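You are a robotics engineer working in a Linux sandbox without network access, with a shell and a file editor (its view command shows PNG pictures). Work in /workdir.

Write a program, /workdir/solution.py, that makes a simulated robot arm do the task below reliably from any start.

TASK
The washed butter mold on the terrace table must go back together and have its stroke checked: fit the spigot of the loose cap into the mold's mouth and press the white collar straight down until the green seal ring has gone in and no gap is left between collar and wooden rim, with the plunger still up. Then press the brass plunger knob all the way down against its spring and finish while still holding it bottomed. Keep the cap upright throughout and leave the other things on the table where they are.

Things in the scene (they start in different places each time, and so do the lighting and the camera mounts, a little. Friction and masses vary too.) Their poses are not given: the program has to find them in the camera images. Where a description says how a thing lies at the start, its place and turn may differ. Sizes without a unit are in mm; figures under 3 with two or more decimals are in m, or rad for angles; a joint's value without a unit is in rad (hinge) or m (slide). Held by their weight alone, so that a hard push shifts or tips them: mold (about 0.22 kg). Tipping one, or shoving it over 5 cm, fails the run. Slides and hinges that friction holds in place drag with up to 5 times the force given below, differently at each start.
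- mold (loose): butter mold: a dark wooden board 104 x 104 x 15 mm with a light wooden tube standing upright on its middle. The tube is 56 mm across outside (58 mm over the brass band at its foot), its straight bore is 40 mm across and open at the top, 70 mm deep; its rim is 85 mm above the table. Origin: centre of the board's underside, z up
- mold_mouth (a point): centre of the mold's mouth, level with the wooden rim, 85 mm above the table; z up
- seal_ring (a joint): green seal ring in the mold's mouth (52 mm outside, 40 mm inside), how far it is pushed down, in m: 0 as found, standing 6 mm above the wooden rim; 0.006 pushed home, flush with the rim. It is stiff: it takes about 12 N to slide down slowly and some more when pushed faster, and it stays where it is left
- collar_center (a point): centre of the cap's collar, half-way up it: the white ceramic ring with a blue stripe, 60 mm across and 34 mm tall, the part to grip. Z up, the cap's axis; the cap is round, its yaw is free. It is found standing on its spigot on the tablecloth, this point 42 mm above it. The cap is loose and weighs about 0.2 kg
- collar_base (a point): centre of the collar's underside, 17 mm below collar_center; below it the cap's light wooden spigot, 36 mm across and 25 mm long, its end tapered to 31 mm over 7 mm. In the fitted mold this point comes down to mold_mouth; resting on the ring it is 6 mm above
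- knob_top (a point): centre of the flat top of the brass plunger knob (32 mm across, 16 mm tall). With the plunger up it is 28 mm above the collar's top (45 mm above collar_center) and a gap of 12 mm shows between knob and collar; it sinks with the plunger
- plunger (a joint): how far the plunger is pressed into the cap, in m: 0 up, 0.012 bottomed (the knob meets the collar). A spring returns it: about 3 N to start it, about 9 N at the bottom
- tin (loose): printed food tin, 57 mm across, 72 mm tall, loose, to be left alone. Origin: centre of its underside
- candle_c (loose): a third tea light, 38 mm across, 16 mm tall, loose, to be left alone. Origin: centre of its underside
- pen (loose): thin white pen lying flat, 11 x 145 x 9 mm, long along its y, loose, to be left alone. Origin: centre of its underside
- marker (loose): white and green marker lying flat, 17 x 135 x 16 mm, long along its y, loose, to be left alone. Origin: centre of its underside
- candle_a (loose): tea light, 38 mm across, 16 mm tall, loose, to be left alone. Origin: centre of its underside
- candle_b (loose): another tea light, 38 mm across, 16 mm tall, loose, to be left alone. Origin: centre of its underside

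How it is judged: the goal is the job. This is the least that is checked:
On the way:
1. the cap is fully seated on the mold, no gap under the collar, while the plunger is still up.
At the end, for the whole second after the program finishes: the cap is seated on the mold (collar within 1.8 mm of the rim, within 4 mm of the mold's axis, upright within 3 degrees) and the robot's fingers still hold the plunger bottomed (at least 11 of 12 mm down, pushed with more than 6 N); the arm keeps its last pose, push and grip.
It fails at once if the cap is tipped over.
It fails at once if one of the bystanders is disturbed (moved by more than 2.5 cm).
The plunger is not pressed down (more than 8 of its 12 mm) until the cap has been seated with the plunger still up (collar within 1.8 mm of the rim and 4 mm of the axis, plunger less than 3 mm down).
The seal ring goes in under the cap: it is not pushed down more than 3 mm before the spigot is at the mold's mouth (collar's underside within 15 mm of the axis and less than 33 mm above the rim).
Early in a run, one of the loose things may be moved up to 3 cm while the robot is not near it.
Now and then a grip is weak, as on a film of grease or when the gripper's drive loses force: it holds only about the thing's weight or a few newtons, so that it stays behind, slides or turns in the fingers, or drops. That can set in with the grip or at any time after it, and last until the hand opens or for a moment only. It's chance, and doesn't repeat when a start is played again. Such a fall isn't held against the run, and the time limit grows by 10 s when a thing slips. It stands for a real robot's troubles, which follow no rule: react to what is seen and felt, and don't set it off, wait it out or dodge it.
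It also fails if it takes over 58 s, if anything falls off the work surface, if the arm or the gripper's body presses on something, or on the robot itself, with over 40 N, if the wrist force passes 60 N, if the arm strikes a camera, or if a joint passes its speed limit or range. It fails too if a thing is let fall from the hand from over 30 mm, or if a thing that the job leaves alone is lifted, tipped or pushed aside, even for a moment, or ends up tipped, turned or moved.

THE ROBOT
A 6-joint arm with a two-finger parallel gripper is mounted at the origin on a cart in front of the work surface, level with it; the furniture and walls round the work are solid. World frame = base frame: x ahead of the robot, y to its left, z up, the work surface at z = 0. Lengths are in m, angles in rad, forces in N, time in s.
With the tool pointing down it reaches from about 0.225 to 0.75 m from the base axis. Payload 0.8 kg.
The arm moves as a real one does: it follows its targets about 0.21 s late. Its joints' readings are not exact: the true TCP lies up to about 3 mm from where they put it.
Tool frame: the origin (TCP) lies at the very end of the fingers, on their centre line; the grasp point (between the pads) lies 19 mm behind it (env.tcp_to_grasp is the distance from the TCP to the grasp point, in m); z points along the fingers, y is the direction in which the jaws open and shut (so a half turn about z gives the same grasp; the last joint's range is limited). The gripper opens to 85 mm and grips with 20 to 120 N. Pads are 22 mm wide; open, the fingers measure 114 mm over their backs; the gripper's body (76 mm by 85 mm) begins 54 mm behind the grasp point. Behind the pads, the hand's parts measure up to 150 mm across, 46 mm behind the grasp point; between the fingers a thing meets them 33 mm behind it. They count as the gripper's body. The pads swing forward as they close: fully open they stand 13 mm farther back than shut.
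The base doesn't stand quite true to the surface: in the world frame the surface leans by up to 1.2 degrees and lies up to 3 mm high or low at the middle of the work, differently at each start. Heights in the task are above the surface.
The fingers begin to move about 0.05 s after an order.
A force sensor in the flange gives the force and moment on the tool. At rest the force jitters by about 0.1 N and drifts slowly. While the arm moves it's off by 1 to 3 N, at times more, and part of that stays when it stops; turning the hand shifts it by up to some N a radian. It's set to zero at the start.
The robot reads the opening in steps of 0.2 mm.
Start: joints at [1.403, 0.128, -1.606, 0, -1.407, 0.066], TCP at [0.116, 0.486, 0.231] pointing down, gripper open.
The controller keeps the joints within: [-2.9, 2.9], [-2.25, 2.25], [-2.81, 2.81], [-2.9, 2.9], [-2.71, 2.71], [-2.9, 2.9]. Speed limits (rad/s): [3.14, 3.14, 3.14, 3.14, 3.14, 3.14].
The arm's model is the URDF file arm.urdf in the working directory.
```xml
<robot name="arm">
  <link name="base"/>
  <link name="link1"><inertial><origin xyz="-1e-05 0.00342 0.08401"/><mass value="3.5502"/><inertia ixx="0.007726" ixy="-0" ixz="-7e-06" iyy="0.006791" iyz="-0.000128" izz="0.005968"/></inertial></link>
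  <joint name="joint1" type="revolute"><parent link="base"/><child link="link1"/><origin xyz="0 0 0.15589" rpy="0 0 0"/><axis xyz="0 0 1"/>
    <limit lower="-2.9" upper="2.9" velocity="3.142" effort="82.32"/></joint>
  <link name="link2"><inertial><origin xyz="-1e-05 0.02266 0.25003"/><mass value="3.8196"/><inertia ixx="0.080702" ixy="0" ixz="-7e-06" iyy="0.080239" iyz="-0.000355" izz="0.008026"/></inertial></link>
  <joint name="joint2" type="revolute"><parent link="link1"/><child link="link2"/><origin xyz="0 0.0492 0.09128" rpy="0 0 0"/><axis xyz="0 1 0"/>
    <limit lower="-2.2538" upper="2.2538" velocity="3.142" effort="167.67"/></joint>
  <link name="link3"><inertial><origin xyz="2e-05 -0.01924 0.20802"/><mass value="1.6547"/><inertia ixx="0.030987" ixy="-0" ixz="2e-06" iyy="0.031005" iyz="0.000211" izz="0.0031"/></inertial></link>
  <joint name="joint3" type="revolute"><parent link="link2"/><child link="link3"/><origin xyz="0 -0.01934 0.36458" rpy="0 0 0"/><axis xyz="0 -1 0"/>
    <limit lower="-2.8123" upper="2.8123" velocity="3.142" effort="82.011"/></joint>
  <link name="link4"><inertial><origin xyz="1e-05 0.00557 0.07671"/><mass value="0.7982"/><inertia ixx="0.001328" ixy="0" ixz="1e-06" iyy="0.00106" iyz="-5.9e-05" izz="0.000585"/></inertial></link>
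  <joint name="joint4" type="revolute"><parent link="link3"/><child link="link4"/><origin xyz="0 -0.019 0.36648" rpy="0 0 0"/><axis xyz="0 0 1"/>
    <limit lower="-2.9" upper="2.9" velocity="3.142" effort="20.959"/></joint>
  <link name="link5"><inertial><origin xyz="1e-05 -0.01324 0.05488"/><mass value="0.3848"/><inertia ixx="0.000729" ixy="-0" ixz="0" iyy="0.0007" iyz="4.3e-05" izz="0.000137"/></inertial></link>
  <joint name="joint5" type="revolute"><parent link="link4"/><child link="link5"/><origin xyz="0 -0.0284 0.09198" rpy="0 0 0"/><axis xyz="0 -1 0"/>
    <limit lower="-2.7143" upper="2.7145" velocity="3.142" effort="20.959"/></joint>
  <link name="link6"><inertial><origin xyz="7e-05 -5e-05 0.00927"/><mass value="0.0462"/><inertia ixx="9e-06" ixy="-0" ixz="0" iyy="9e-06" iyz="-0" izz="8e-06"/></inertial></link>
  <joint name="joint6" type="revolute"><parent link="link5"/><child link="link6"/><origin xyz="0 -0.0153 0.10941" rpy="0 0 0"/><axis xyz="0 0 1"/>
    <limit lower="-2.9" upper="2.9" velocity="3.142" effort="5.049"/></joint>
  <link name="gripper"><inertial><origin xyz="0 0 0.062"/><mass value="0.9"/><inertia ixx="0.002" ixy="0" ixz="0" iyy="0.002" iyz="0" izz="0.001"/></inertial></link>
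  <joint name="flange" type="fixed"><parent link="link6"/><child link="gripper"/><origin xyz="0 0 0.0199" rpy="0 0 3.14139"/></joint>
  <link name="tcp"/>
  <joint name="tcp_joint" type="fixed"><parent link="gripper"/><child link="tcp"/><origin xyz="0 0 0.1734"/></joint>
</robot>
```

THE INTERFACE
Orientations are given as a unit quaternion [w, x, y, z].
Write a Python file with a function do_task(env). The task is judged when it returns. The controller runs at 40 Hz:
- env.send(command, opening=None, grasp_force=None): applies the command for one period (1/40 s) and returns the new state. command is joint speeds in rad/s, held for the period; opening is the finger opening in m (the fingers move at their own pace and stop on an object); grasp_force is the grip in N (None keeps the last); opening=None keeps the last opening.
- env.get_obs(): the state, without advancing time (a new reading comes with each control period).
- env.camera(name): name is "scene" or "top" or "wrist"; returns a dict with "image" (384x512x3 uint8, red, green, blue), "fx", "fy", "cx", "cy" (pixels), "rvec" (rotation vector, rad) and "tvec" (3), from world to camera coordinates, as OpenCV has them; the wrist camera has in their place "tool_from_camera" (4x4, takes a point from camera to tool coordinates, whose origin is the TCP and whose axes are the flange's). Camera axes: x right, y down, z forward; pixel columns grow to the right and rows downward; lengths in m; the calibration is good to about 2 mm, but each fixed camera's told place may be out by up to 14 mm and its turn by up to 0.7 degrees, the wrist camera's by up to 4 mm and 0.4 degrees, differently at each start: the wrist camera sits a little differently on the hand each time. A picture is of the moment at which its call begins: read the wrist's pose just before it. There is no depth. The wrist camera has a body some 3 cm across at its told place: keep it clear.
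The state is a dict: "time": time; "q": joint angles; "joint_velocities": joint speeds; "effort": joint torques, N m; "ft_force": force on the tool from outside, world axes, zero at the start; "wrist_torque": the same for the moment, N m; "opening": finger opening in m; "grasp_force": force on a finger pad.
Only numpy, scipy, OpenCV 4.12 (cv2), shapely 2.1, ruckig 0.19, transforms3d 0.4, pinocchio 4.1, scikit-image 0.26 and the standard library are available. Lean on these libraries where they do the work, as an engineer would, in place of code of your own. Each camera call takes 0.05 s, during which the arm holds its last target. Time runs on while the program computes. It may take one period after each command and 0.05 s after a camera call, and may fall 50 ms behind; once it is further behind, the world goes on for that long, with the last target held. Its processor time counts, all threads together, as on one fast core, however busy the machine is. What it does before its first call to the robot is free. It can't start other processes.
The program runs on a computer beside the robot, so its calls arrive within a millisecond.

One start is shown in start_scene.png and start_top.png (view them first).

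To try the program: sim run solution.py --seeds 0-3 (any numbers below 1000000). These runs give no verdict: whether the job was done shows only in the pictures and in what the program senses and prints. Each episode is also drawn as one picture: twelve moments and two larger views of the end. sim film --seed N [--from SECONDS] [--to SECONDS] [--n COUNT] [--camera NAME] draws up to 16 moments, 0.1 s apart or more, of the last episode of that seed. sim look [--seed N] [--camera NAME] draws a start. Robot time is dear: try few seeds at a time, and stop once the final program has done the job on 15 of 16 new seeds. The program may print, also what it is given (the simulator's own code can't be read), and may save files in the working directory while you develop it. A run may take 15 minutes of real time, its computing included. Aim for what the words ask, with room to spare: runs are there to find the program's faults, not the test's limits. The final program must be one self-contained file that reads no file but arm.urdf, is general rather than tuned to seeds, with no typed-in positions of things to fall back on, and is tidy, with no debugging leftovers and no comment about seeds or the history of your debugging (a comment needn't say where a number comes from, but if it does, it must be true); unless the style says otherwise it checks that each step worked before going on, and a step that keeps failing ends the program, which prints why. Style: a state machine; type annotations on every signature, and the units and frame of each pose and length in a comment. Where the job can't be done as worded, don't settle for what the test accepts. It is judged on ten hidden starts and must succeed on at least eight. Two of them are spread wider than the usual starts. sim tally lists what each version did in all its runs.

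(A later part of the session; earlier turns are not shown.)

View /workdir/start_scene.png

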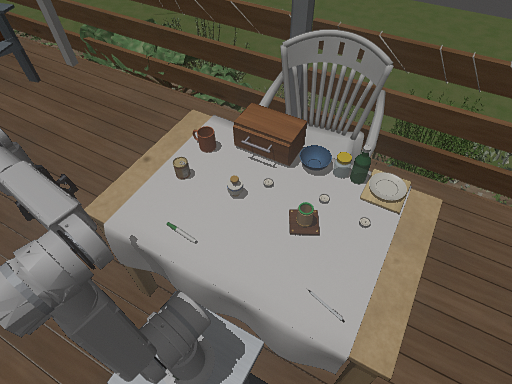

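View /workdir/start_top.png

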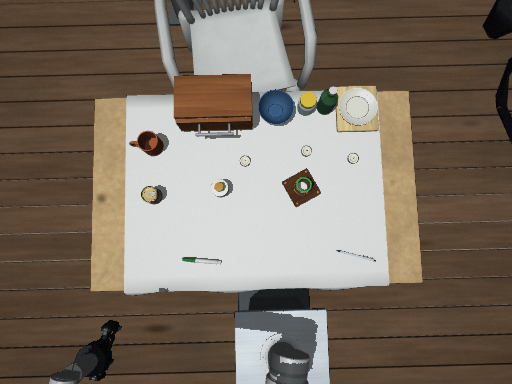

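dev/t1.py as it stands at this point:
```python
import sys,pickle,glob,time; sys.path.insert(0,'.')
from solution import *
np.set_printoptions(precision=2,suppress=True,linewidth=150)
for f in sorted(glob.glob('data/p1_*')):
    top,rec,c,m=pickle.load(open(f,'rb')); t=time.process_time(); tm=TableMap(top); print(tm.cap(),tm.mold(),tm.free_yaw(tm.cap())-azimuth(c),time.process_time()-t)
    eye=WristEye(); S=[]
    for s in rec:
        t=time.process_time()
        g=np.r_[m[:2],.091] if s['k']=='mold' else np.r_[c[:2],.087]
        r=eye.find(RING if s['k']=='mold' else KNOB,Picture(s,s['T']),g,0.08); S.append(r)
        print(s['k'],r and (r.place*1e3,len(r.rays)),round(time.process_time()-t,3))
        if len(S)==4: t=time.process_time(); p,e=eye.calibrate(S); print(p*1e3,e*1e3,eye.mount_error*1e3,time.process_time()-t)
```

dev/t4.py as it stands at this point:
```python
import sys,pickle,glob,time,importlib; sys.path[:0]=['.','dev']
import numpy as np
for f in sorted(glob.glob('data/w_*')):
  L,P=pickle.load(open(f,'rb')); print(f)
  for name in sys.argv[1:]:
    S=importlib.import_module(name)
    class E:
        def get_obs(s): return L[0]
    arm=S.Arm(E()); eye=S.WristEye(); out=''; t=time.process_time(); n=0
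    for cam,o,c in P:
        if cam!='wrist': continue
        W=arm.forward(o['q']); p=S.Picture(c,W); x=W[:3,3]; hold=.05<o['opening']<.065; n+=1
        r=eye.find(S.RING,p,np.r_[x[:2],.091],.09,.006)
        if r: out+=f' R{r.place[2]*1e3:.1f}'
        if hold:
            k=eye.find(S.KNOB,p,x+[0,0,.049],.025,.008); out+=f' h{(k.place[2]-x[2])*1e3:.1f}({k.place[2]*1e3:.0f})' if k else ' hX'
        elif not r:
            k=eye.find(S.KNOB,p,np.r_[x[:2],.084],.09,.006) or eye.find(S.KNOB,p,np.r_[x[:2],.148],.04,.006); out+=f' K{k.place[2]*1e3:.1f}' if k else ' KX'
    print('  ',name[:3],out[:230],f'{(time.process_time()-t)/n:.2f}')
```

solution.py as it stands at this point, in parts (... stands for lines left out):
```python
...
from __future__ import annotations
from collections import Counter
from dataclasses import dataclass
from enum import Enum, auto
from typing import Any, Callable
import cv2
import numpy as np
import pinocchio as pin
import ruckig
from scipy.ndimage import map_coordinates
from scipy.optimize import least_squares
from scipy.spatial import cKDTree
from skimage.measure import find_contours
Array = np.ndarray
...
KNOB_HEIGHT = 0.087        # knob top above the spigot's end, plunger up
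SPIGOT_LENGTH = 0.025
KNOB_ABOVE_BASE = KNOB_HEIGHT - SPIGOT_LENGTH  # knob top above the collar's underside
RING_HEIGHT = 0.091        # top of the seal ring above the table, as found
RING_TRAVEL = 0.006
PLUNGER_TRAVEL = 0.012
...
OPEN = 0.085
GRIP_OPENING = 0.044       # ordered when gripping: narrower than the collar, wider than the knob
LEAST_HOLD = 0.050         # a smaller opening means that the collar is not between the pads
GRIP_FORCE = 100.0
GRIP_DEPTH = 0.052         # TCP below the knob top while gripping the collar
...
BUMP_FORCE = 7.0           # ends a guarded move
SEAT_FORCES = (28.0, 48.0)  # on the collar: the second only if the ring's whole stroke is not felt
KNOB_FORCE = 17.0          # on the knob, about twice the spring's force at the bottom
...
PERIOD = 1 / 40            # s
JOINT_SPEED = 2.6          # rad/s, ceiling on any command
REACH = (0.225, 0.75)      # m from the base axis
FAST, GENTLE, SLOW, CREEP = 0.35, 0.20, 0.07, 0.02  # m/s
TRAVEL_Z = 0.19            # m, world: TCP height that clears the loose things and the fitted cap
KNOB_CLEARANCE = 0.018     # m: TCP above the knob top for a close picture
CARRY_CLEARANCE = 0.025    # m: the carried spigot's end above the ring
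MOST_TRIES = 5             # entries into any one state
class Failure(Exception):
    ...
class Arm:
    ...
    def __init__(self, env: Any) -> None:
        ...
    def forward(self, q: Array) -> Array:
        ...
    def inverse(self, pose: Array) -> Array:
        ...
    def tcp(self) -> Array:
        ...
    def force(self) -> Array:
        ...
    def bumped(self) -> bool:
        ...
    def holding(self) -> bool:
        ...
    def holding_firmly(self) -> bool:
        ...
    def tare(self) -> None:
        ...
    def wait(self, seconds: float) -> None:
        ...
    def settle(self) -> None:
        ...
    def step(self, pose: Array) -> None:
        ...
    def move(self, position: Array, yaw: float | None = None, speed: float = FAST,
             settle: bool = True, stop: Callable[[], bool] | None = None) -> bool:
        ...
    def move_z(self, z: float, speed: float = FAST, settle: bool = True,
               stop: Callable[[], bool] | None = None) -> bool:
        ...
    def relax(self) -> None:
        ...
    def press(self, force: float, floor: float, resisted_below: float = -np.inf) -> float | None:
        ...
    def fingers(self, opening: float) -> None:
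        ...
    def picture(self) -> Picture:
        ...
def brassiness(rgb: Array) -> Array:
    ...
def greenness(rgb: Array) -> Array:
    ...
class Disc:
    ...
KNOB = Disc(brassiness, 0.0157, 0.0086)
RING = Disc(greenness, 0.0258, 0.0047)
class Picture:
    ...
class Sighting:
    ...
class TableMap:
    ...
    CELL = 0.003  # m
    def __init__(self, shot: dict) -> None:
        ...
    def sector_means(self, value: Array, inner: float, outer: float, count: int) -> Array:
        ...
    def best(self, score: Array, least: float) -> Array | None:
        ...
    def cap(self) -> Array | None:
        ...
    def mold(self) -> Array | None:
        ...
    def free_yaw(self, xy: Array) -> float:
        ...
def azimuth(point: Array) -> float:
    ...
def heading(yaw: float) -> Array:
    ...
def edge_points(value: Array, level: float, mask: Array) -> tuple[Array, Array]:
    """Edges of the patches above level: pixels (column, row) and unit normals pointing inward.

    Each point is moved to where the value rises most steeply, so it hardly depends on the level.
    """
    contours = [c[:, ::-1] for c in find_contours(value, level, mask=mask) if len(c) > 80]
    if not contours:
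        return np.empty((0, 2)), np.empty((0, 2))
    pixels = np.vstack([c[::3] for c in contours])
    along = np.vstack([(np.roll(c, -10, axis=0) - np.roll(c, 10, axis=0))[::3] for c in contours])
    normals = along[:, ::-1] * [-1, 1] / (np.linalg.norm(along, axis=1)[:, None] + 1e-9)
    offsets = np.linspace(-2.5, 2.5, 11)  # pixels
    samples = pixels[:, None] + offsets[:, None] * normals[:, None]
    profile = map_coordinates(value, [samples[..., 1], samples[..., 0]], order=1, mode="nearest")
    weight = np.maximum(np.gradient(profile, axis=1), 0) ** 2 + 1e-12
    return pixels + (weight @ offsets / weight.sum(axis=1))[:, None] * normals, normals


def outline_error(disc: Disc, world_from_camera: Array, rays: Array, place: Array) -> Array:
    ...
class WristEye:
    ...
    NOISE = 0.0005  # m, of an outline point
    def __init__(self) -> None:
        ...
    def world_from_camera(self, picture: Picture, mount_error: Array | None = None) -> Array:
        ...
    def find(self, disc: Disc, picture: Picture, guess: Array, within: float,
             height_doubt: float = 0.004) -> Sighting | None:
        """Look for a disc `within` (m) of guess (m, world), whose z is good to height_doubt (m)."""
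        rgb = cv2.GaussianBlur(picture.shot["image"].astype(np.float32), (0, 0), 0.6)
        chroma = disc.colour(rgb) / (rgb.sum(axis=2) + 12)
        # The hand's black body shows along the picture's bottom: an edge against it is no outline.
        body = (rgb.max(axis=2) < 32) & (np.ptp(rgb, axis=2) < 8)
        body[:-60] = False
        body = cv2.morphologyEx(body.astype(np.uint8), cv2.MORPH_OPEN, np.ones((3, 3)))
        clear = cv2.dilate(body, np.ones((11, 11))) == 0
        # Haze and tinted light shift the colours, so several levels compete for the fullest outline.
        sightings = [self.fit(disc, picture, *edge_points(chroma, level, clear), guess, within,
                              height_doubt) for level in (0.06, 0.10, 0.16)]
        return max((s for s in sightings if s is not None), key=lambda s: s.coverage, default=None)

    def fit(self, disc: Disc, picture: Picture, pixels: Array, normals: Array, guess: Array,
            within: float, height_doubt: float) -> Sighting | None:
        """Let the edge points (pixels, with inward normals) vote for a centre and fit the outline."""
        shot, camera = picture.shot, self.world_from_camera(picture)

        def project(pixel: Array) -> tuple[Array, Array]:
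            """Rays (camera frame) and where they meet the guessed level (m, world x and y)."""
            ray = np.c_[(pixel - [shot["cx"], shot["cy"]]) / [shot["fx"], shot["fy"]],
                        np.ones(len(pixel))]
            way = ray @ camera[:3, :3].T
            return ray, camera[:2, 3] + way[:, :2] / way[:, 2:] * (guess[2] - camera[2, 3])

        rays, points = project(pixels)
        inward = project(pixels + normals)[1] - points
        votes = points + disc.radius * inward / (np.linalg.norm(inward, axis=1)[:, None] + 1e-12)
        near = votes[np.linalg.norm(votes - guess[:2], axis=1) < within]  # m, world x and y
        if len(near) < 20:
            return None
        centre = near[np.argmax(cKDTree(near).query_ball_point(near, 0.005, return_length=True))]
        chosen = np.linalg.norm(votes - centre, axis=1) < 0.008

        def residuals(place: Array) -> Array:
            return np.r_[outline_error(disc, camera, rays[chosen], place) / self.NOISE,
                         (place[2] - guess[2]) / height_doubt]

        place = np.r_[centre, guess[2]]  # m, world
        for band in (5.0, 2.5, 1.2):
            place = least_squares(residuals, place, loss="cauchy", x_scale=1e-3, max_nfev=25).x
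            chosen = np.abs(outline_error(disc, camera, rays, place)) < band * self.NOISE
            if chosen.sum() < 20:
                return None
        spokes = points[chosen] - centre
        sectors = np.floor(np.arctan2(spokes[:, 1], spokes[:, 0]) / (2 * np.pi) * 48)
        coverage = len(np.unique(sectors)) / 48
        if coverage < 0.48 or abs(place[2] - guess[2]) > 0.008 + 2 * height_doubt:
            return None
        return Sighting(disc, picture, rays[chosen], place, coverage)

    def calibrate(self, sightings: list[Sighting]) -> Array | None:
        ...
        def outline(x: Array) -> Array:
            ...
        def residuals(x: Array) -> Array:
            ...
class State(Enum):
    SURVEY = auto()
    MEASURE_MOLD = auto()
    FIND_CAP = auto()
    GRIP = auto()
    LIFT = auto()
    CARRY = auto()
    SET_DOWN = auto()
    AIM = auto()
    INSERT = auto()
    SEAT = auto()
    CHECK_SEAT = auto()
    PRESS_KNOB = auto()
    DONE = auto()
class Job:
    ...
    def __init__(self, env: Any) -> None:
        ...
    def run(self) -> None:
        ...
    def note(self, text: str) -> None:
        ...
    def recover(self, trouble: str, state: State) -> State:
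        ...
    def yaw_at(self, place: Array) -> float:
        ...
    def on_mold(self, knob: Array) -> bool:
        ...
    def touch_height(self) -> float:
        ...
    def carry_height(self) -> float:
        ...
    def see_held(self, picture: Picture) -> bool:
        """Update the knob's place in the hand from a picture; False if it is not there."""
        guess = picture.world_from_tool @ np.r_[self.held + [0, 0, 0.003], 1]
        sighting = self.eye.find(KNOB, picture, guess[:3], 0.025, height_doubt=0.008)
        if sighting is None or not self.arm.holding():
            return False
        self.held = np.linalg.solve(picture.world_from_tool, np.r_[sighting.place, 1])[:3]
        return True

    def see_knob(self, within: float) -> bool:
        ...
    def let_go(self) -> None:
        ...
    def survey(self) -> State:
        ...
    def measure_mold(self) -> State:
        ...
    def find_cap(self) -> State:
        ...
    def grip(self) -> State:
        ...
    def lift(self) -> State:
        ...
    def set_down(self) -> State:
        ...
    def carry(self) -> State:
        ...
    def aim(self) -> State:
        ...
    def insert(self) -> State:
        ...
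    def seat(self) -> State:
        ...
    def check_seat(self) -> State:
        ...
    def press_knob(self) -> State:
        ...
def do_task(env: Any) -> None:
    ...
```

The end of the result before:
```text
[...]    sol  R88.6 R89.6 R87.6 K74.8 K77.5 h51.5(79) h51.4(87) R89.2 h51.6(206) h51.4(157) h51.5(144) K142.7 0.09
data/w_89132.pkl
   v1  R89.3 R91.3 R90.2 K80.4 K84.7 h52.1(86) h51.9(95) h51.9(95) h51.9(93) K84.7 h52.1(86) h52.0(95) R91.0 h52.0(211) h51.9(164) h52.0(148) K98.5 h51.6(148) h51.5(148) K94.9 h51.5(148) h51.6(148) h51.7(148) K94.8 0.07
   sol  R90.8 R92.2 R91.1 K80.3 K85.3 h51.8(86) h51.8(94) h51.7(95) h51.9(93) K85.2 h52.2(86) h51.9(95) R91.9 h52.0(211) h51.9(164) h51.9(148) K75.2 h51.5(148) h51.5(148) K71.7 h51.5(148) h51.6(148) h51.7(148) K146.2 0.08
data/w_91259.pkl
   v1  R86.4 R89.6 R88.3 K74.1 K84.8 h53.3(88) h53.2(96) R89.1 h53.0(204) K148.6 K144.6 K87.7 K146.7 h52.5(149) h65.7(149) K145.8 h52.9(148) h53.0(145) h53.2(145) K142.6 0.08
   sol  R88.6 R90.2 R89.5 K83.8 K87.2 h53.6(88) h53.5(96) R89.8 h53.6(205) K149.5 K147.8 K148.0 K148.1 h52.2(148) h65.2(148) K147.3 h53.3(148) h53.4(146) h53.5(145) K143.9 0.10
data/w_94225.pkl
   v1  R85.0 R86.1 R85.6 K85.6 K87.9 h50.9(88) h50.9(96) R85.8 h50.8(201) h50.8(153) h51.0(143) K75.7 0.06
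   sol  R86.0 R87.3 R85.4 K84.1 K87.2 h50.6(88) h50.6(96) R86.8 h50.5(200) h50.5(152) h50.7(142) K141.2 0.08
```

```bash
cd /workdir; python - <<'E'
exec(open('dev/ed.py').read())
rep('''    return pixels + (weight @ offsets / weight.sum(axis=1))[:, None] * normals, normals
''','''    pixels += (weight @ offsets / weight.sum(axis=1))[:, None] * normals
    distinct = profile[:, -3:].mean(axis=1) - profile[:, :3].mean(axis=1) > 0.045
    return pixels[distinct], normals[distinct]
''')
rep('''            chosen = np.abs(outline_error(disc, camera, rays, place)) < band * self.NOISE
''','''            error = outline_error(disc, camera, rays, place)
            chosen = (np.abs(error) < band * self.NOISE) & facing
''')
rep('''        chosen = np.linalg.norm(votes - centre, axis=1) < 0.008
''','''        miss = np.linalg.norm(votes - centre, axis=1)  # m
        chosen, facing = miss < 0.008, miss < 0.6 * disc.radius
''')
rep('''"""Let the edge points (pixels, with inward normals) vote for a centre and fit the outline."""''','''"""Let edge points (pixels, with inward normals) vote for a centre; fit the outline."""''')
rep("# Haze and tinted light shift the colours, so several levels compete for the fullest outline.","# Haze and tinted light shift the colours, so levels compete for the fullest outline.")
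save()
E
sed -i "s/f' K{k.place\[2\]\*1e3:.1f}'/f' K{k.place[2]*1e3:.1f}\/{k.coverage*100:.0f}'/; s/({k.place\[2\]\*1e3:.0f})/\/{k.coverage*100:.0f}/; s/R{r.place\[2\]\*1e3:.1f}/R{r.place[2]*1e3:.1f}\/{r.coverage*100:.0f}/; s/:230/:330/" dev/t4.py; OMP_NUM_THREADS=1 python dev/t4.py solution;  python dev/t1.py | head -0; awk 'length>100' solution.py
```

```text
data/w_36260.pkl
   sol  R93.1/100 R94.1/100 R93.4/100 K78.1/98 K83.1/96 h63.4/69 K82.6/96 h55.3/71 h48.1/100 h47.4/100 h52.1/83 K83.0/94 h62.3/71 K82.8/96 h55.0/71 h54.9/73 R93.3/100 h55.0/71 R93.5/100 h55.0/71 h55.0/71 h55.1/71 K148.0/98 0.09
data/w_47987.pkl
   sol  R93.1/100 R94.2/100 R93.6/100 K86.5/100 K89.8/100 h52.3/81 h44.1/100 h43.8/100 h46.5/100 K89.7/100 h52.2/81 h52.2/81 R94.8/100 h52.2/81 h52.1/81 h52.3/81 K147.9/100 0.09
data/w_55920.pkl
   sol  R93.3/100 R94.4/100 R93.5/100 R95.0/100 R94.1/100 K79.3/100 K82.3/100 h51.3/73 h51.3/69 K81.0/100 K84.1/100 h51.4/75 h51.4/75 R94.4/100 h51.5/75 h51.6/75 h51.6/75 K148.5/100 0.09
data/w_74677.pkl
   sol  R90.4/100 R91.1/100 R90.5/100 K78.6/100 K79.7/100 h51.5/71 h51.4/73 R90.5/100 h51.2/73 h51.3/73 h51.5/73 K145.5/100 0.10
data/w_75642.pkl
   sol  R90.6/100 R92.3/100 R91.5/100 K81.2/100 K85.0/100 h51.0/73 h50.9/73 R92.2/94 h51.0/73 R92.2/100 h51.0/73 h51.0/73 R92.1/100 h51.0/73 R92.0/100 h51.0/73 h51.0/73 h51.1/73 K145.9/100 0.09
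data/w_81914.pkl
   sol  R88.6/100 R88.8/100 R88.2/100 R89.3/100 R88.9/100 K74.0/98 K81.6/100 h52.8/71 h52.8/69 R88.6/100 h52.8/71 h52.7/69 h52.9/71 K143.4/100 0.07
data/w_85214.pkl
   sol  R88.6/100 R89.6/100 R87.6/100 K74.8/100 K77.5/100 h51.4/62 h51.3/62 R89.2/100 hX h51.3/65 h51.4/65 K142.7/100 0.08
data/w_89132.pkl
   sol  R90.8/100 R92.2/100 R91.1/100 K80.3/100 K85.3/100 h51.9/54 h51.7/60 h51.6/60 h51.7/58 K85.2/100 h51.9/52 h51.8/58 R91.9/100 h51.8/58 h51.8/60 h51.8/60 K146.6/100 h51.4/60 h51.4/60 K146.6/100 h51.3/58 h51.4/58 h51.5/60 K146.2/100 0.08
data/w_91259.pkl
   sol  R88.6/100 R90.2/100 R89.5/100 K83.8/90 K87.2/100 h53.4/73 h53.4/73 R89.8/100 h53.4/73 K149.5/100 K147.8/100 K148.0/100 K148.1/100 h52.7/73 h65.4/58 K147.3/100 h53.1/73 h53.2/73 h53.3/73 K143.9/100 0.10
data/w_94225.pkl
   sol  R86.0/100 R87.3/100 R85.4/100 K84.1/100 K87.2/100 h50.5/71 h50.6/71 R86.8/100 h50.4/71 h50.3/71 h50.6/71 K141.2/100 0.08
Traceback (most recent call last):
  File "/workdir/dev/t1.py", line 12, in <module>
    if len(S)==4: t=time.process_time(); p,e=eye.calibrate(S); print(p*1e3,e*1e3,eye.mount_error*1e3,time.process_time()-t)
                                         ^^^
ValueError: too many values to unpack (expected 2)
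Exception ignored on flushing sys.stdout:
BrokenPipeError: [Errno 32] Broken pipe
```

```bash
cd /workdir; cat > dev/t5.py <<'E'
import sys,pickle; sys.path.insert(0,'.')
from solution import *
import solution
np.set_printoptions(precision=1,suppress=True,linewidth=150)
out=[]
ls=solution.least_squares
def spy(f,x,**k): r=ls(f,x,**k); print('   ',x*1e3,r.x*1e3,r.nfev,len(r.fun),np.abs(r.fun).mean()); return r
for key,i in (('85214',2),('89132',0)):
  L,P=pickle.load(open(f'data/w_{key}.pkl','rb')); n,o,c=[p for p in P if p[0]=='wrist' and .05<p[1]['opening']<.065][i]
  ep=solution.edge_points
  def e2(v,l,m):
    p,nn=ep(v,l,m); im=cv2.convertScaleAbs(c['image'][...,::-1],alpha=2); im[~m]//=2; im[~m,0]=120
    for q in p: im[min(383,int(q[1]+.5)),min(511,int(q[0]+.5))]=(0,0,255)
    out.append(cv2.resize(im[240:,170:330],None,fx=2,fy=2,interpolation=0)); return p,nn
  solution.edge_points=e2; solution.least_squares=spy
  s=WristEye().find(KNOB,Picture(c,np.diag([1,-1,-1,1.])),np.array([0,0,.049]),.025,.008); print(s and s.coverage); solution.edge_points=ep
cv2.imwrite('m.png',np.hstack(out))
E
python dev/t5.py
```

View /workdir/m.png

```text
    [ 3.1 -2.  49. ] [ 2.9 -2.  51.1] 10 73 0.21956745377594064
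    [ 2.9 -2.  51.1] [ 2.9 -2.  51.1] 2 73 0.21956748793164796
    [ 2.9 -2.  51.1] [ 2.9 -2.  51.1] 2 73 0.2195674884779766
    [ 3.9 -2.1 49. ] [ 2.9 -1.9 51.1] 12 71 0.22462305791250517
    [ 2.9 -1.9 51.1] [ 2.9 -1.9 51.1] 2 71 0.22462306111531805
    [ 2.9 -1.9 51.1] [ 2.9 -1.9 51.1] 2 71 0.22462306115716763
    [ 3.6 -2.  49. ] [ 2.9 -1.9 51.1] 14 71 0.22429030612167195
    [ 2.9 -1.9 51.1] [ 2.9 -1.9 51.1] 2 71 0.22429031805723745
    [ 2.9 -1.9 51.1] [ 2.9 -1.9 51.1] 2 71 0.22429031825591525
None
    [ 0.8 -0.4 49. ] [ 1.6 -0.8 51.8] 11 81 0.28015292623340915
    [ 1.6 -0.8 51.8] [ 1.6 -0.8 51.8] 2 81 0.28015293438337635
    [ 1.6 -0.8 51.8] [ 1.6 -0.8 51.8] 2 81 0.28015293455194723
    [ 0.7 -0.4 49. ] [ 1.5 -0.8 51.8] 10 82 0.2700876549283057
    [ 1.5 -0.8 51.8] [ 1.5 -0.8 51.8] 2 82 0.2700876549283057
    [ 1.5 -0.8 51.8] [ 1.5 -0.8 51.8] 2 82 0.2700876549283057
    [ 0.9 -0.4 49. ] [ 1.5 -0.8 51.7] 10 81 0.28179065522500923
    [ 1.5 -0.8 51.7] [ 1.5 -0.8 51.7] 2 81 0.28179066034271333
    [ 1.5 -0.8 51.7] [ 1.5 -0.8 51.7] 2 81 0.281790660441849
0.5416666666666666
```

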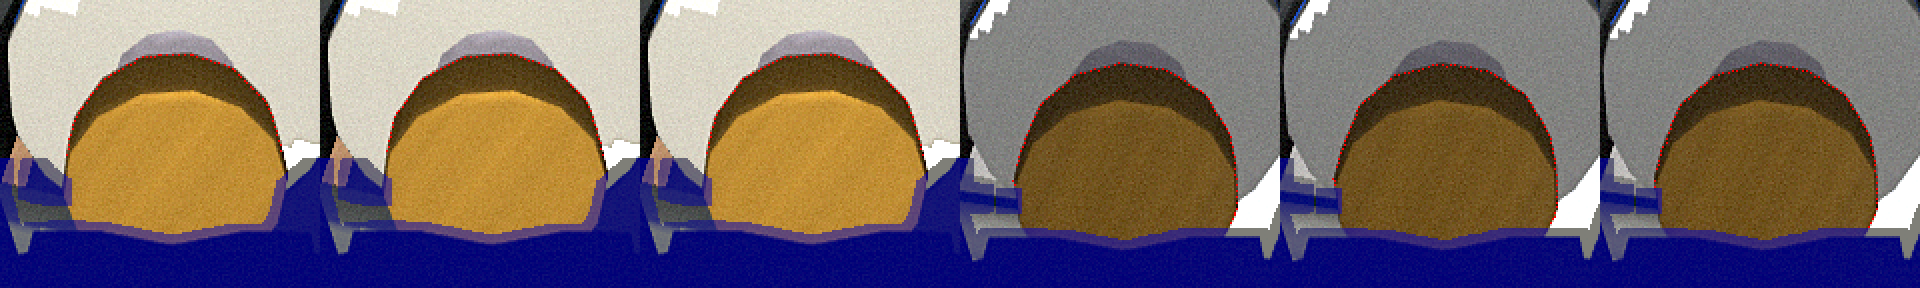

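```bash
cd /workdir; python - <<'E'
exec(open('dev/ed.py').read())
rep('''             height_doubt: float = 0.004) -> Sighting | None:
        """Look for a disc `within` (m) of guess (m, world), whose z is good to height_doubt (m)."""
''','''             height_doubt: float = 0.004, least_coverage: float = 0.5) -> Sighting | None:
        """Look for a disc `within` (m) of guess (m, world), whose z is good to height_doubt (m).

        At least the share least_coverage of its outline must show.
        """
''')
rep('''        return max((s for s in sightings if s is not None), key=lambda s: s.coverage, default=None)
''','''        return max((s for s in sightings if s is not None and s.coverage >= least_coverage),
                   key=lambda s: s.coverage, default=None)
''')
rep('''        coverage = len(np.unique(sectors)) / 48
        if coverage < 0.48 or abs(place[2] - guess[2]) > 0.008 + 2 * height_doubt:
            return None
        return Sighting(disc, picture, rays[chosen], place, coverage)
''','''        if abs(place[2] - guess[2]) > 0.008 + 2 * height_doubt:
            return None
        return Sighting(disc, picture, rays[chosen], place, len(np.unique(sectors)) / 48)
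''')
rep('''guess[:3], 0.025, height_doubt=0.008)''','''guess[:3], 0.025, height_doubt=0.008,
                                 least_coverage=0.33)''')
save()
E
OMP_NUM_THREADS=1 python dev/t4.py solution | grep -c X; sim run solution.py --seeds 200-207
```

```text
1
seed 200: ran (31.54 s, 0.14 s of it while the program computed)
  peaks (forces smoothed over 0.04 s; joint_speed as a share of its limit): {'wrist_N': 26.54, 'joint_speed': 0.63}
  printed:
      6.6 s  ring at [ 0.532  -0.2536  0.0939]
      9.9 s  knob at [0.6167 0.1789 0.0862]
     16.6 s  ring seen 0.8 mm from its place, cap slid 0.0 mm
     23.1 s  ring pushed 6.1 mm, stopped under 28 N
     25.0 s  gap under the collar looks like -2.2 mm
     30.2 s  plunger bottomed after 12.3 mm, held with 19 N
seed 201: ran (30.42 s, 0.12 s of it while the program computed)
  peaks (forces smoothed over 0.04 s; joint_speed as a share of its limit): {'wrist_N': 27.62, 'joint_speed': 0.63}
  printed:
      6.2 s  ring at [ 0.5477 -0.1442  0.0854]
      9.2 s  knob at [0.4406 0.175  0.0815]
     15.4 s  ring seen 0.9 mm from its place, cap slid 0.1 mm
     22.1 s  ring pushed 6.1 mm, stopped under 29 N
     23.9 s  gap under the collar looks like -2.4 mm
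     29.1 s  plunger bottomed after 12.2 mm, held with 19 N
seed 202: ran (29.89 s, 0.17 s of it while the program computed)
  peaks (forces smoothed over 0.04 s; joint_speed as a share of its limit): {'wrist_N': 30.95, 'joint_speed': 0.68}
  printed:
      6.4 s  ring at [ 0.3787 -0.1608  0.0897]
      9.3 s  knob at [0.4939 0.0707 0.0819]
     15.1 s  ring seen 1.1 mm from its place, cap slid 0.3 mm
     21.5 s  ring pushed 6.0 mm, stopped under 31 N
     23.4 s  gap under the collar looks like -1.9 mm
     28.6 s  plunger bottomed after 12.1 mm, held with 19 N
seed 203: ran (31.12 s, 0.12 s of it while the program computed)
  peaks (forces smoothed over 0.04 s; joint_speed as a share of its limit): {'wrist_N': 27.77, 'joint_speed': 0.63}
  printed:
      6.4 s  ring at [ 0.5028 -0.2086  0.0935]
      9.8 s  knob at [0.4824 0.2608 0.0818]
     16.7 s  ring seen 0.7 mm from its place, cap slid -0.2 mm
     23.1 s  ring pushed 6.0 mm, stopped under 29 N
     25.1 s  gap under the collar looks like -1.3 mm
     29.8 s  plunger bottomed after 11.8 mm, held with 18 N
seed 204: ran (28.94 s, 0.12 s of it while the program computed)
  peaks (forces smoothed over 0.04 s; joint_speed as a share of its limit): {'wrist_N': 26.46, 'joint_speed': 0.63}
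  printed:
      6.1 s  ring at [ 0.5723 -0.0799  0.092 ]
      9.0 s  knob at [0.4929 0.0762 0.0849]
     14.3 s  ring seen 0.6 mm from its place, cap slid 0.1 mm
     20.8 s  ring pushed 6.0 mm, stopped under 28 N
     22.6 s  gap under the collar looks like -1.7 mm
     27.6 s  plunger bottomed after 11.2 mm, held with 18 N
seed 205: ran (30.46 s, 0.13 s of it while the program computed)
  peaks (forces smoothed over 0.04 s; joint_speed as a share of its limit): {'wrist_N': 29.69, 'joint_speed': 0.63}
  printed:
      6.2 s  ring at [ 0.4525 -0.0839  0.0931]
      9.2 s  knob at [0.501  0.2499 0.0872]
     15.5 s  ring seen 0.7 mm from its place, cap slid -0.3 mm
     21.7 s  ring pushed 6.0 mm, stopped under 31 N
     23.6 s  gap under the collar looks like -1.1 mm
     29.2 s  plunger bottomed after 12.1 mm, held with 19 N
seed 206: ran (30.86 s, 0.16 s of it while the program computed)
  peaks (forces smoothed over 0.04 s; joint_speed as a share of its limit): {'wrist_N': 25.69, 'joint_speed': 0.63}
  printed:
      6.4 s  ring at [ 0.6118 -0.1806  0.0905]
      9.4 s  knob at [0.5498 0.1475 0.0821]
     15.6 s  ring seen 0.6 mm from its place, cap slid -0.2 mm
     22.3 s  ring pushed 6.0 mm, stopped under 28 N
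     24.2 s  gap under the collar looks like -1.2 mm
     29.6 s  plunger bottomed after 12.2 mm, held with 18 N
seed 207: ran (29.85 s, 0.07 s of it while the program computed)
  peaks (forces smoothed over 0.04 s; joint_speed as a share of its limit): {'wrist_N': 29.95, 'joint_speed': 0.71}
  printed:
      6.0 s  ring at [ 0.4271 -0.0675  0.0972]
      8.8 s  knob at [0.6098 0.0821 0.0864]
     14.8 s  ring seen 0.8 mm from its place, cap slid 0.4 mm
     21.4 s  ring pushed 6.0 mm, stopped under 31 N
     23.3 s  gap under the collar looks like -2.6 mm
     28.6 s  plunger bottomed after 11.3 mm, held with 19 N
seed 200 drawn, picture: /workdir/pics/film_35_200.png
seed 201 drawn, picture: /workdir/pics/film_35_201.png
seed 202 drawn, picture: /workdir/pics/film_35_202.png
seed 203 drawn, picture: /workdir/pics/film_35_203.png
seed 204 drawn, picture: /workdir/pics/film_35_204.png
seed 205 drawn, picture: /workdir/pics/film_35_205.png
seed 206 drawn, picture: /workdir/pics/film_35_206.png
seed 207 drawn, picture: /workdir/pics/film_35_207.png
8 run
```

```bash
cd /workdir; sim run solution.py --seeds 208-215; sed -i 's/.025,.008)/.025,.008,.33)/' dev/t4.py; OMP_NUM_THREADS=1 python dev/t4.py solution | grep -c X; sim tally solution.py
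```

```text
seed 208: ran (33.42 s, 0.12 s of it while the program computed)
  peaks (forces smoothed over 0.04 s; joint_speed as a share of its limit): {'wrist_N': 23.7, 'joint_speed': 0.63}
  printed:
      3.6 s  the mold moved between pictures -> MEASURE_MOLD
      8.1 s  ring at [ 0.6904 -0.1041  0.0927]
     11.1 s  knob at [0.569  0.2074 0.0902]
     17.2 s  ring seen 0.6 mm from its place, cap slid -0.1 mm
     24.3 s  ring pushed 6.0 mm, stopped under 27 N
     26.3 s  gap under the collar looks like -0.5 mm
     32.1 s  plunger bottomed after 11.6 mm, held with 15 N
seed 209: ran (36.56 s, 0.13 s of it while the program computed)
  peaks (forces smoothed over 0.04 s; joint_speed as a share of its limit): {'wrist_N': 27.47, 'joint_speed': 0.63}
  printed:
      5.8 s  ring at [0.5605 0.1036 0.0967]
      9.0 s  knob at [ 0.4378 -0.1731  0.0914]
     12.2 s  the cap slipped on lifting -> SET_DOWN
     15.3 s  knob at [ 0.4379 -0.173   0.0917]
     21.4 s  ring seen 1.0 mm from its place, cap slid 0.1 mm
     27.8 s  ring pushed 6.1 mm, stopped under 28 N
     29.8 s  gap under the collar looks like -1.3 mm
     35.3 s  plunger bottomed after 10.4 mm, held with 17 N
seed 210: ran (36.5 s, 0.12 s of it while the program computed)
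  peaks (forces smoothed over 0.04 s; joint_speed as a share of its limit): {'wrist_N': 29.11, 'joint_speed': 0.63}
  printed:
      5.8 s  ring at [0.4481 0.1209 0.092 ]
      9.1 s  knob at [ 0.4202 -0.1616  0.0874]
     12.2 s  the cap slipped on lifting -> SET_DOWN
     15.4 s  knob at [ 0.4209 -0.1614  0.0872]
     21.6 s  ring seen 0.9 mm from its place, cap slid 0.6 mm
     28.0 s  ring pushed 6.0 mm, stopped under 30 N
     29.9 s  gap under the collar looks like -1.0 mm
     35.2 s  plunger bottomed after 12.1 mm, held with 19 N
seed 211: ran (30.74 s, 0.14 s of it while the program computed)
  peaks (forces smoothed over 0.04 s; joint_speed as a share of its limit): {'wrist_N': 26.29, 'joint_speed': 0.63}
  printed:
      6.5 s  ring at [ 0.521  -0.1964  0.0892]
      9.6 s  knob at [0.6122 0.163  0.0848]
     15.9 s  ring seen 0.7 mm from its place, cap slid -0.2 mm
     22.3 s  ring pushed 6.0 mm, stopped under 29 N
     24.2 s  gap under the collar looks like -1.8 mm
     29.4 s  plunger bottomed after 11.0 mm, held with 19 N
seed 212: ran (30.75 s, 0.12 s of it while the program computed)
  peaks (forces smoothed over 0.04 s; joint_speed as a share of its limit): {'wrist_N': 29.44, 'joint_speed': 0.63}
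  printed:
      5.7 s  ring at [0.4373 0.2272 0.0961]
      9.0 s  knob at [ 0.461  -0.1722  0.0897]
     15.6 s  ring seen 1.6 mm from its place, cap slid 0.7 mm
     21.9 s  ring pushed 5.9 mm, stopped under 30 N
     23.9 s  gap under the collar looks like -0.7 mm
     29.4 s  plunger bottomed after 12.3 mm, held with 19 N
seed 213: ran (32.62 s, 0.12 s of it while the program computed)
  peaks (forces smoothed over 0.04 s; joint_speed as a share of its limit): {'wrist_N': 26.87, 'joint_speed': 0.63}
  printed:
      3.2 s  the mold moved between pictures -> MEASURE_MOLD
      7.6 s  ring at [0.5103 0.236  0.0945]
     10.9 s  knob at [ 0.4345 -0.1754  0.0859]
     17.6 s  ring seen 0.5 mm from its place, cap slid 0.1 mm
     23.9 s  ring pushed 6.1 mm, stopped under 28 N
     25.9 s  gap under the collar looks like -1.7 mm
     31.3 s  plunger bottomed after 12.1 mm, held with 18 N
seed 214: ran (30.77 s, 0.12 s of it while the program computed)
  peaks (forces smoothed over 0.04 s; joint_speed as a share of its limit): {'wrist_N': 29.4, 'joint_speed': 0.63}
  printed:
      6.4 s  ring at [ 0.4446 -0.1757  0.0891]
      9.5 s  knob at [0.3915 0.2044 0.0853]
     16.0 s  ring seen 1.1 mm from its place, cap slid 0.1 mm
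     22.3 s  ring pushed 6.0 mm, stopped under 30 N
     24.1 s  gap under the collar looks like -1.3 mm
     29.5 s  plunger bottomed after 12.2 mm, held with 19 N
seed 215: ran (31.14 s, 0.14 s of it while the program computed)
  peaks (forces smoothed over 0.04 s; joint_speed as a share of its limit): {'wrist_N': 27.45, 'joint_speed': 0.63}
  printed:
      6.4 s  ring at [ 0.6026 -0.1658  0.0929]
      9.5 s  knob at [0.4341 0.1772 0.0848]
     15.9 s  ring seen 1.0 mm from its place, cap slid 0.1 mm
     22.6 s  ring pushed 6.1 mm, stopped under 29 N
     24.6 s  gap under the collar looks like -1.8 mm
     29.8 s  plunger bottomed after 12.3 mm, held with 17 N
seed 208 drawn, picture: /workdir/pics/film_43_208.png
seed 209 drawn, picture: /workdir/pics/film_43_209.png
seed 210 drawn, picture: /workdir/pics/film_43_210.png
seed 211 drawn, picture: /workdir/pics/film_43_211.png
seed 212 drawn, picture: /workdir/pics/film_43_212.png
seed 213 drawn, picture: /workdir/pics/film_43_213.png
seed 214 drawn, picture: /workdir/pics/film_43_214.png
seed 215 drawn, picture: /workdir/pics/film_43_215.png
8 run
0
version 1, dev/p0.py: 1 runs, on seeds 1; peak wrist force 0 N, highest fall 0 mm, largest shift of a thing to be left alone 0 mm
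version 2, dev/p1.py: 3 runs, on seeds 17,25,44; peak wrist force 1 N, highest fall 0 mm, largest shift of a thing to be left alone 0 mm
version 3, dev/p2.py: 2 runs, on seeds 0-1; peak wrist force 35 N, highest fall 0 mm, largest shift of a thing to be left alone 0 mm
version 4, dev/w.py: 6 runs, on seeds 2-5,103,106; peak wrist force 48 N, highest fall 2 mm, largest shift of a thing to be left alone 0 mm
version 5, dev/inj.py: 4 runs, on seeds 6-9; peak wrist force 48 N, highest fall 87 mm, largest shift of a thing to be left alone 0 mm
version 6, dev/inj.py: 3 runs, on seeds 6-8; peak wrist force 28 N, highest fall 98 mm, largest shift of a thing to be left alone 0 mm
version 7, solution.py: 8 runs, on seeds 100-107; peak wrist force 29 N, highest fall 0 mm, largest shift of a thing to be left alone 0 mm
version 8, solution.py as it stands: 16 runs, on seeds 200-215; peak wrist force 31 N, highest fall 0 mm, largest shift of a thing to be left alone 0 mm
```

```bash
cd /workdir; python -c "
import cv2,numpy as np
I=[cv2.imread(f'pics/film_{35 if s<208 else 43}_{s}.png') for s in range(200,216)]
I=[cv2.resize(i[675:,:600],(400,300)) for i in I]
cv2.imwrite('m.png',np.vstack([np.hstack(I[r*4:r*4+4]) for r in range(4)]))"; python -m pyflakes solution.py 2>&1 | head; awk 'length>100' solution.py; grep -n "open(\|seed" solution.py
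```

View /workdir/m.png

View /workdir/pics/film_43_209.png

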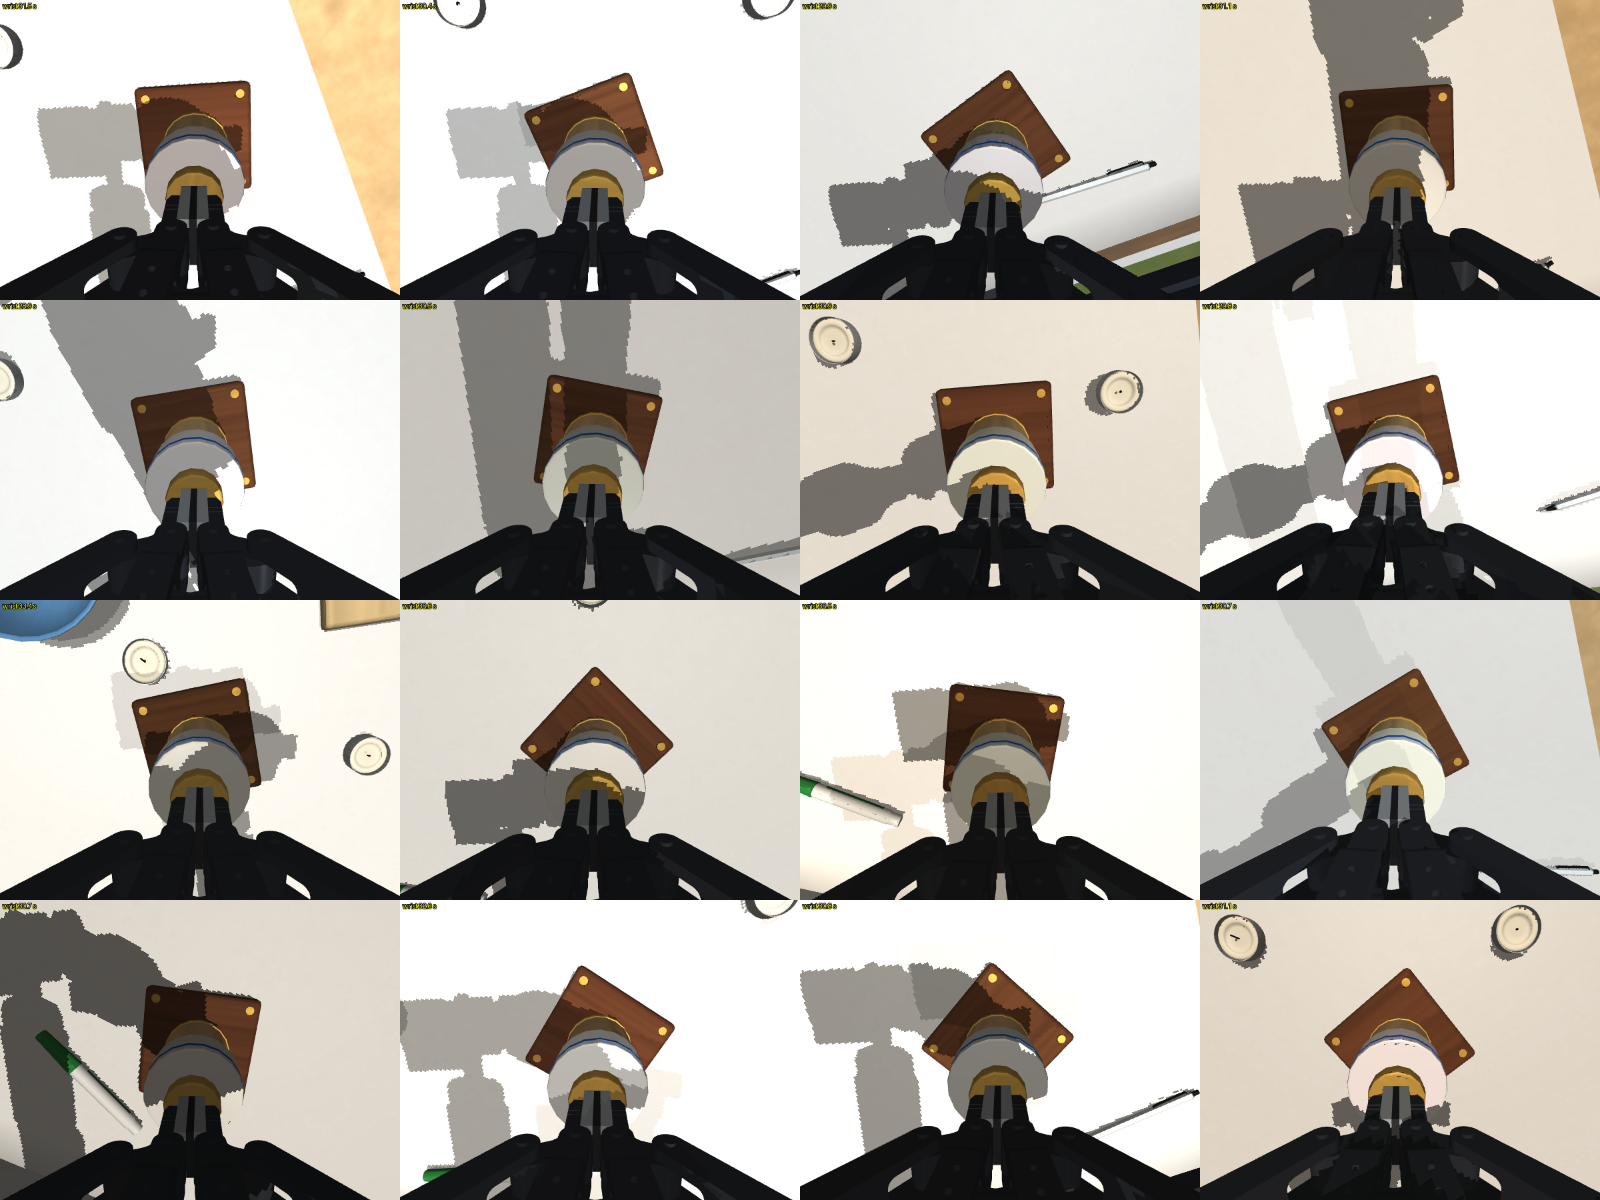

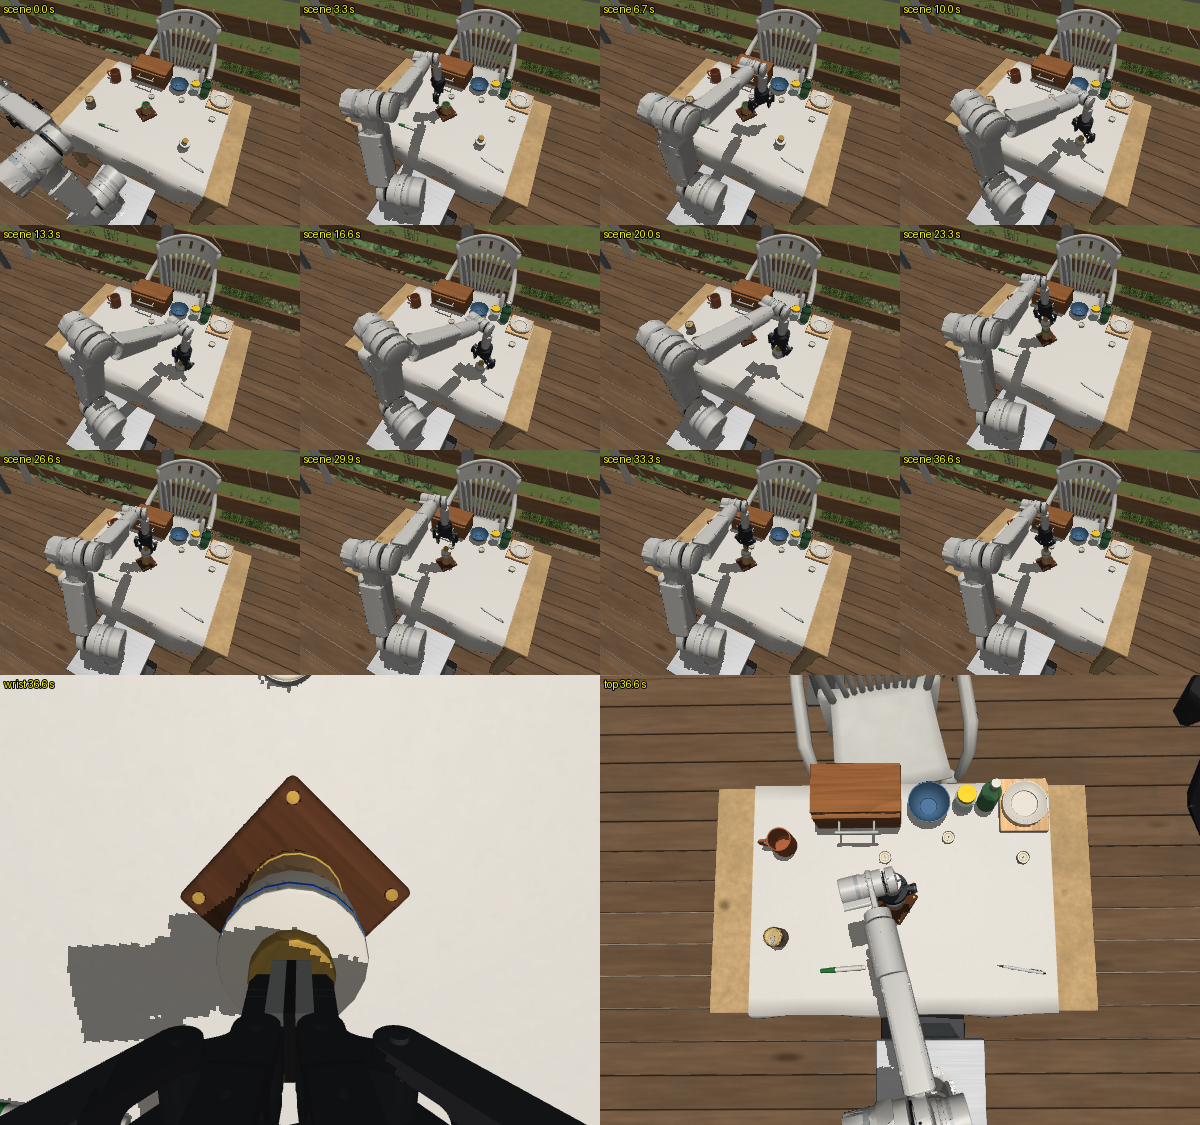

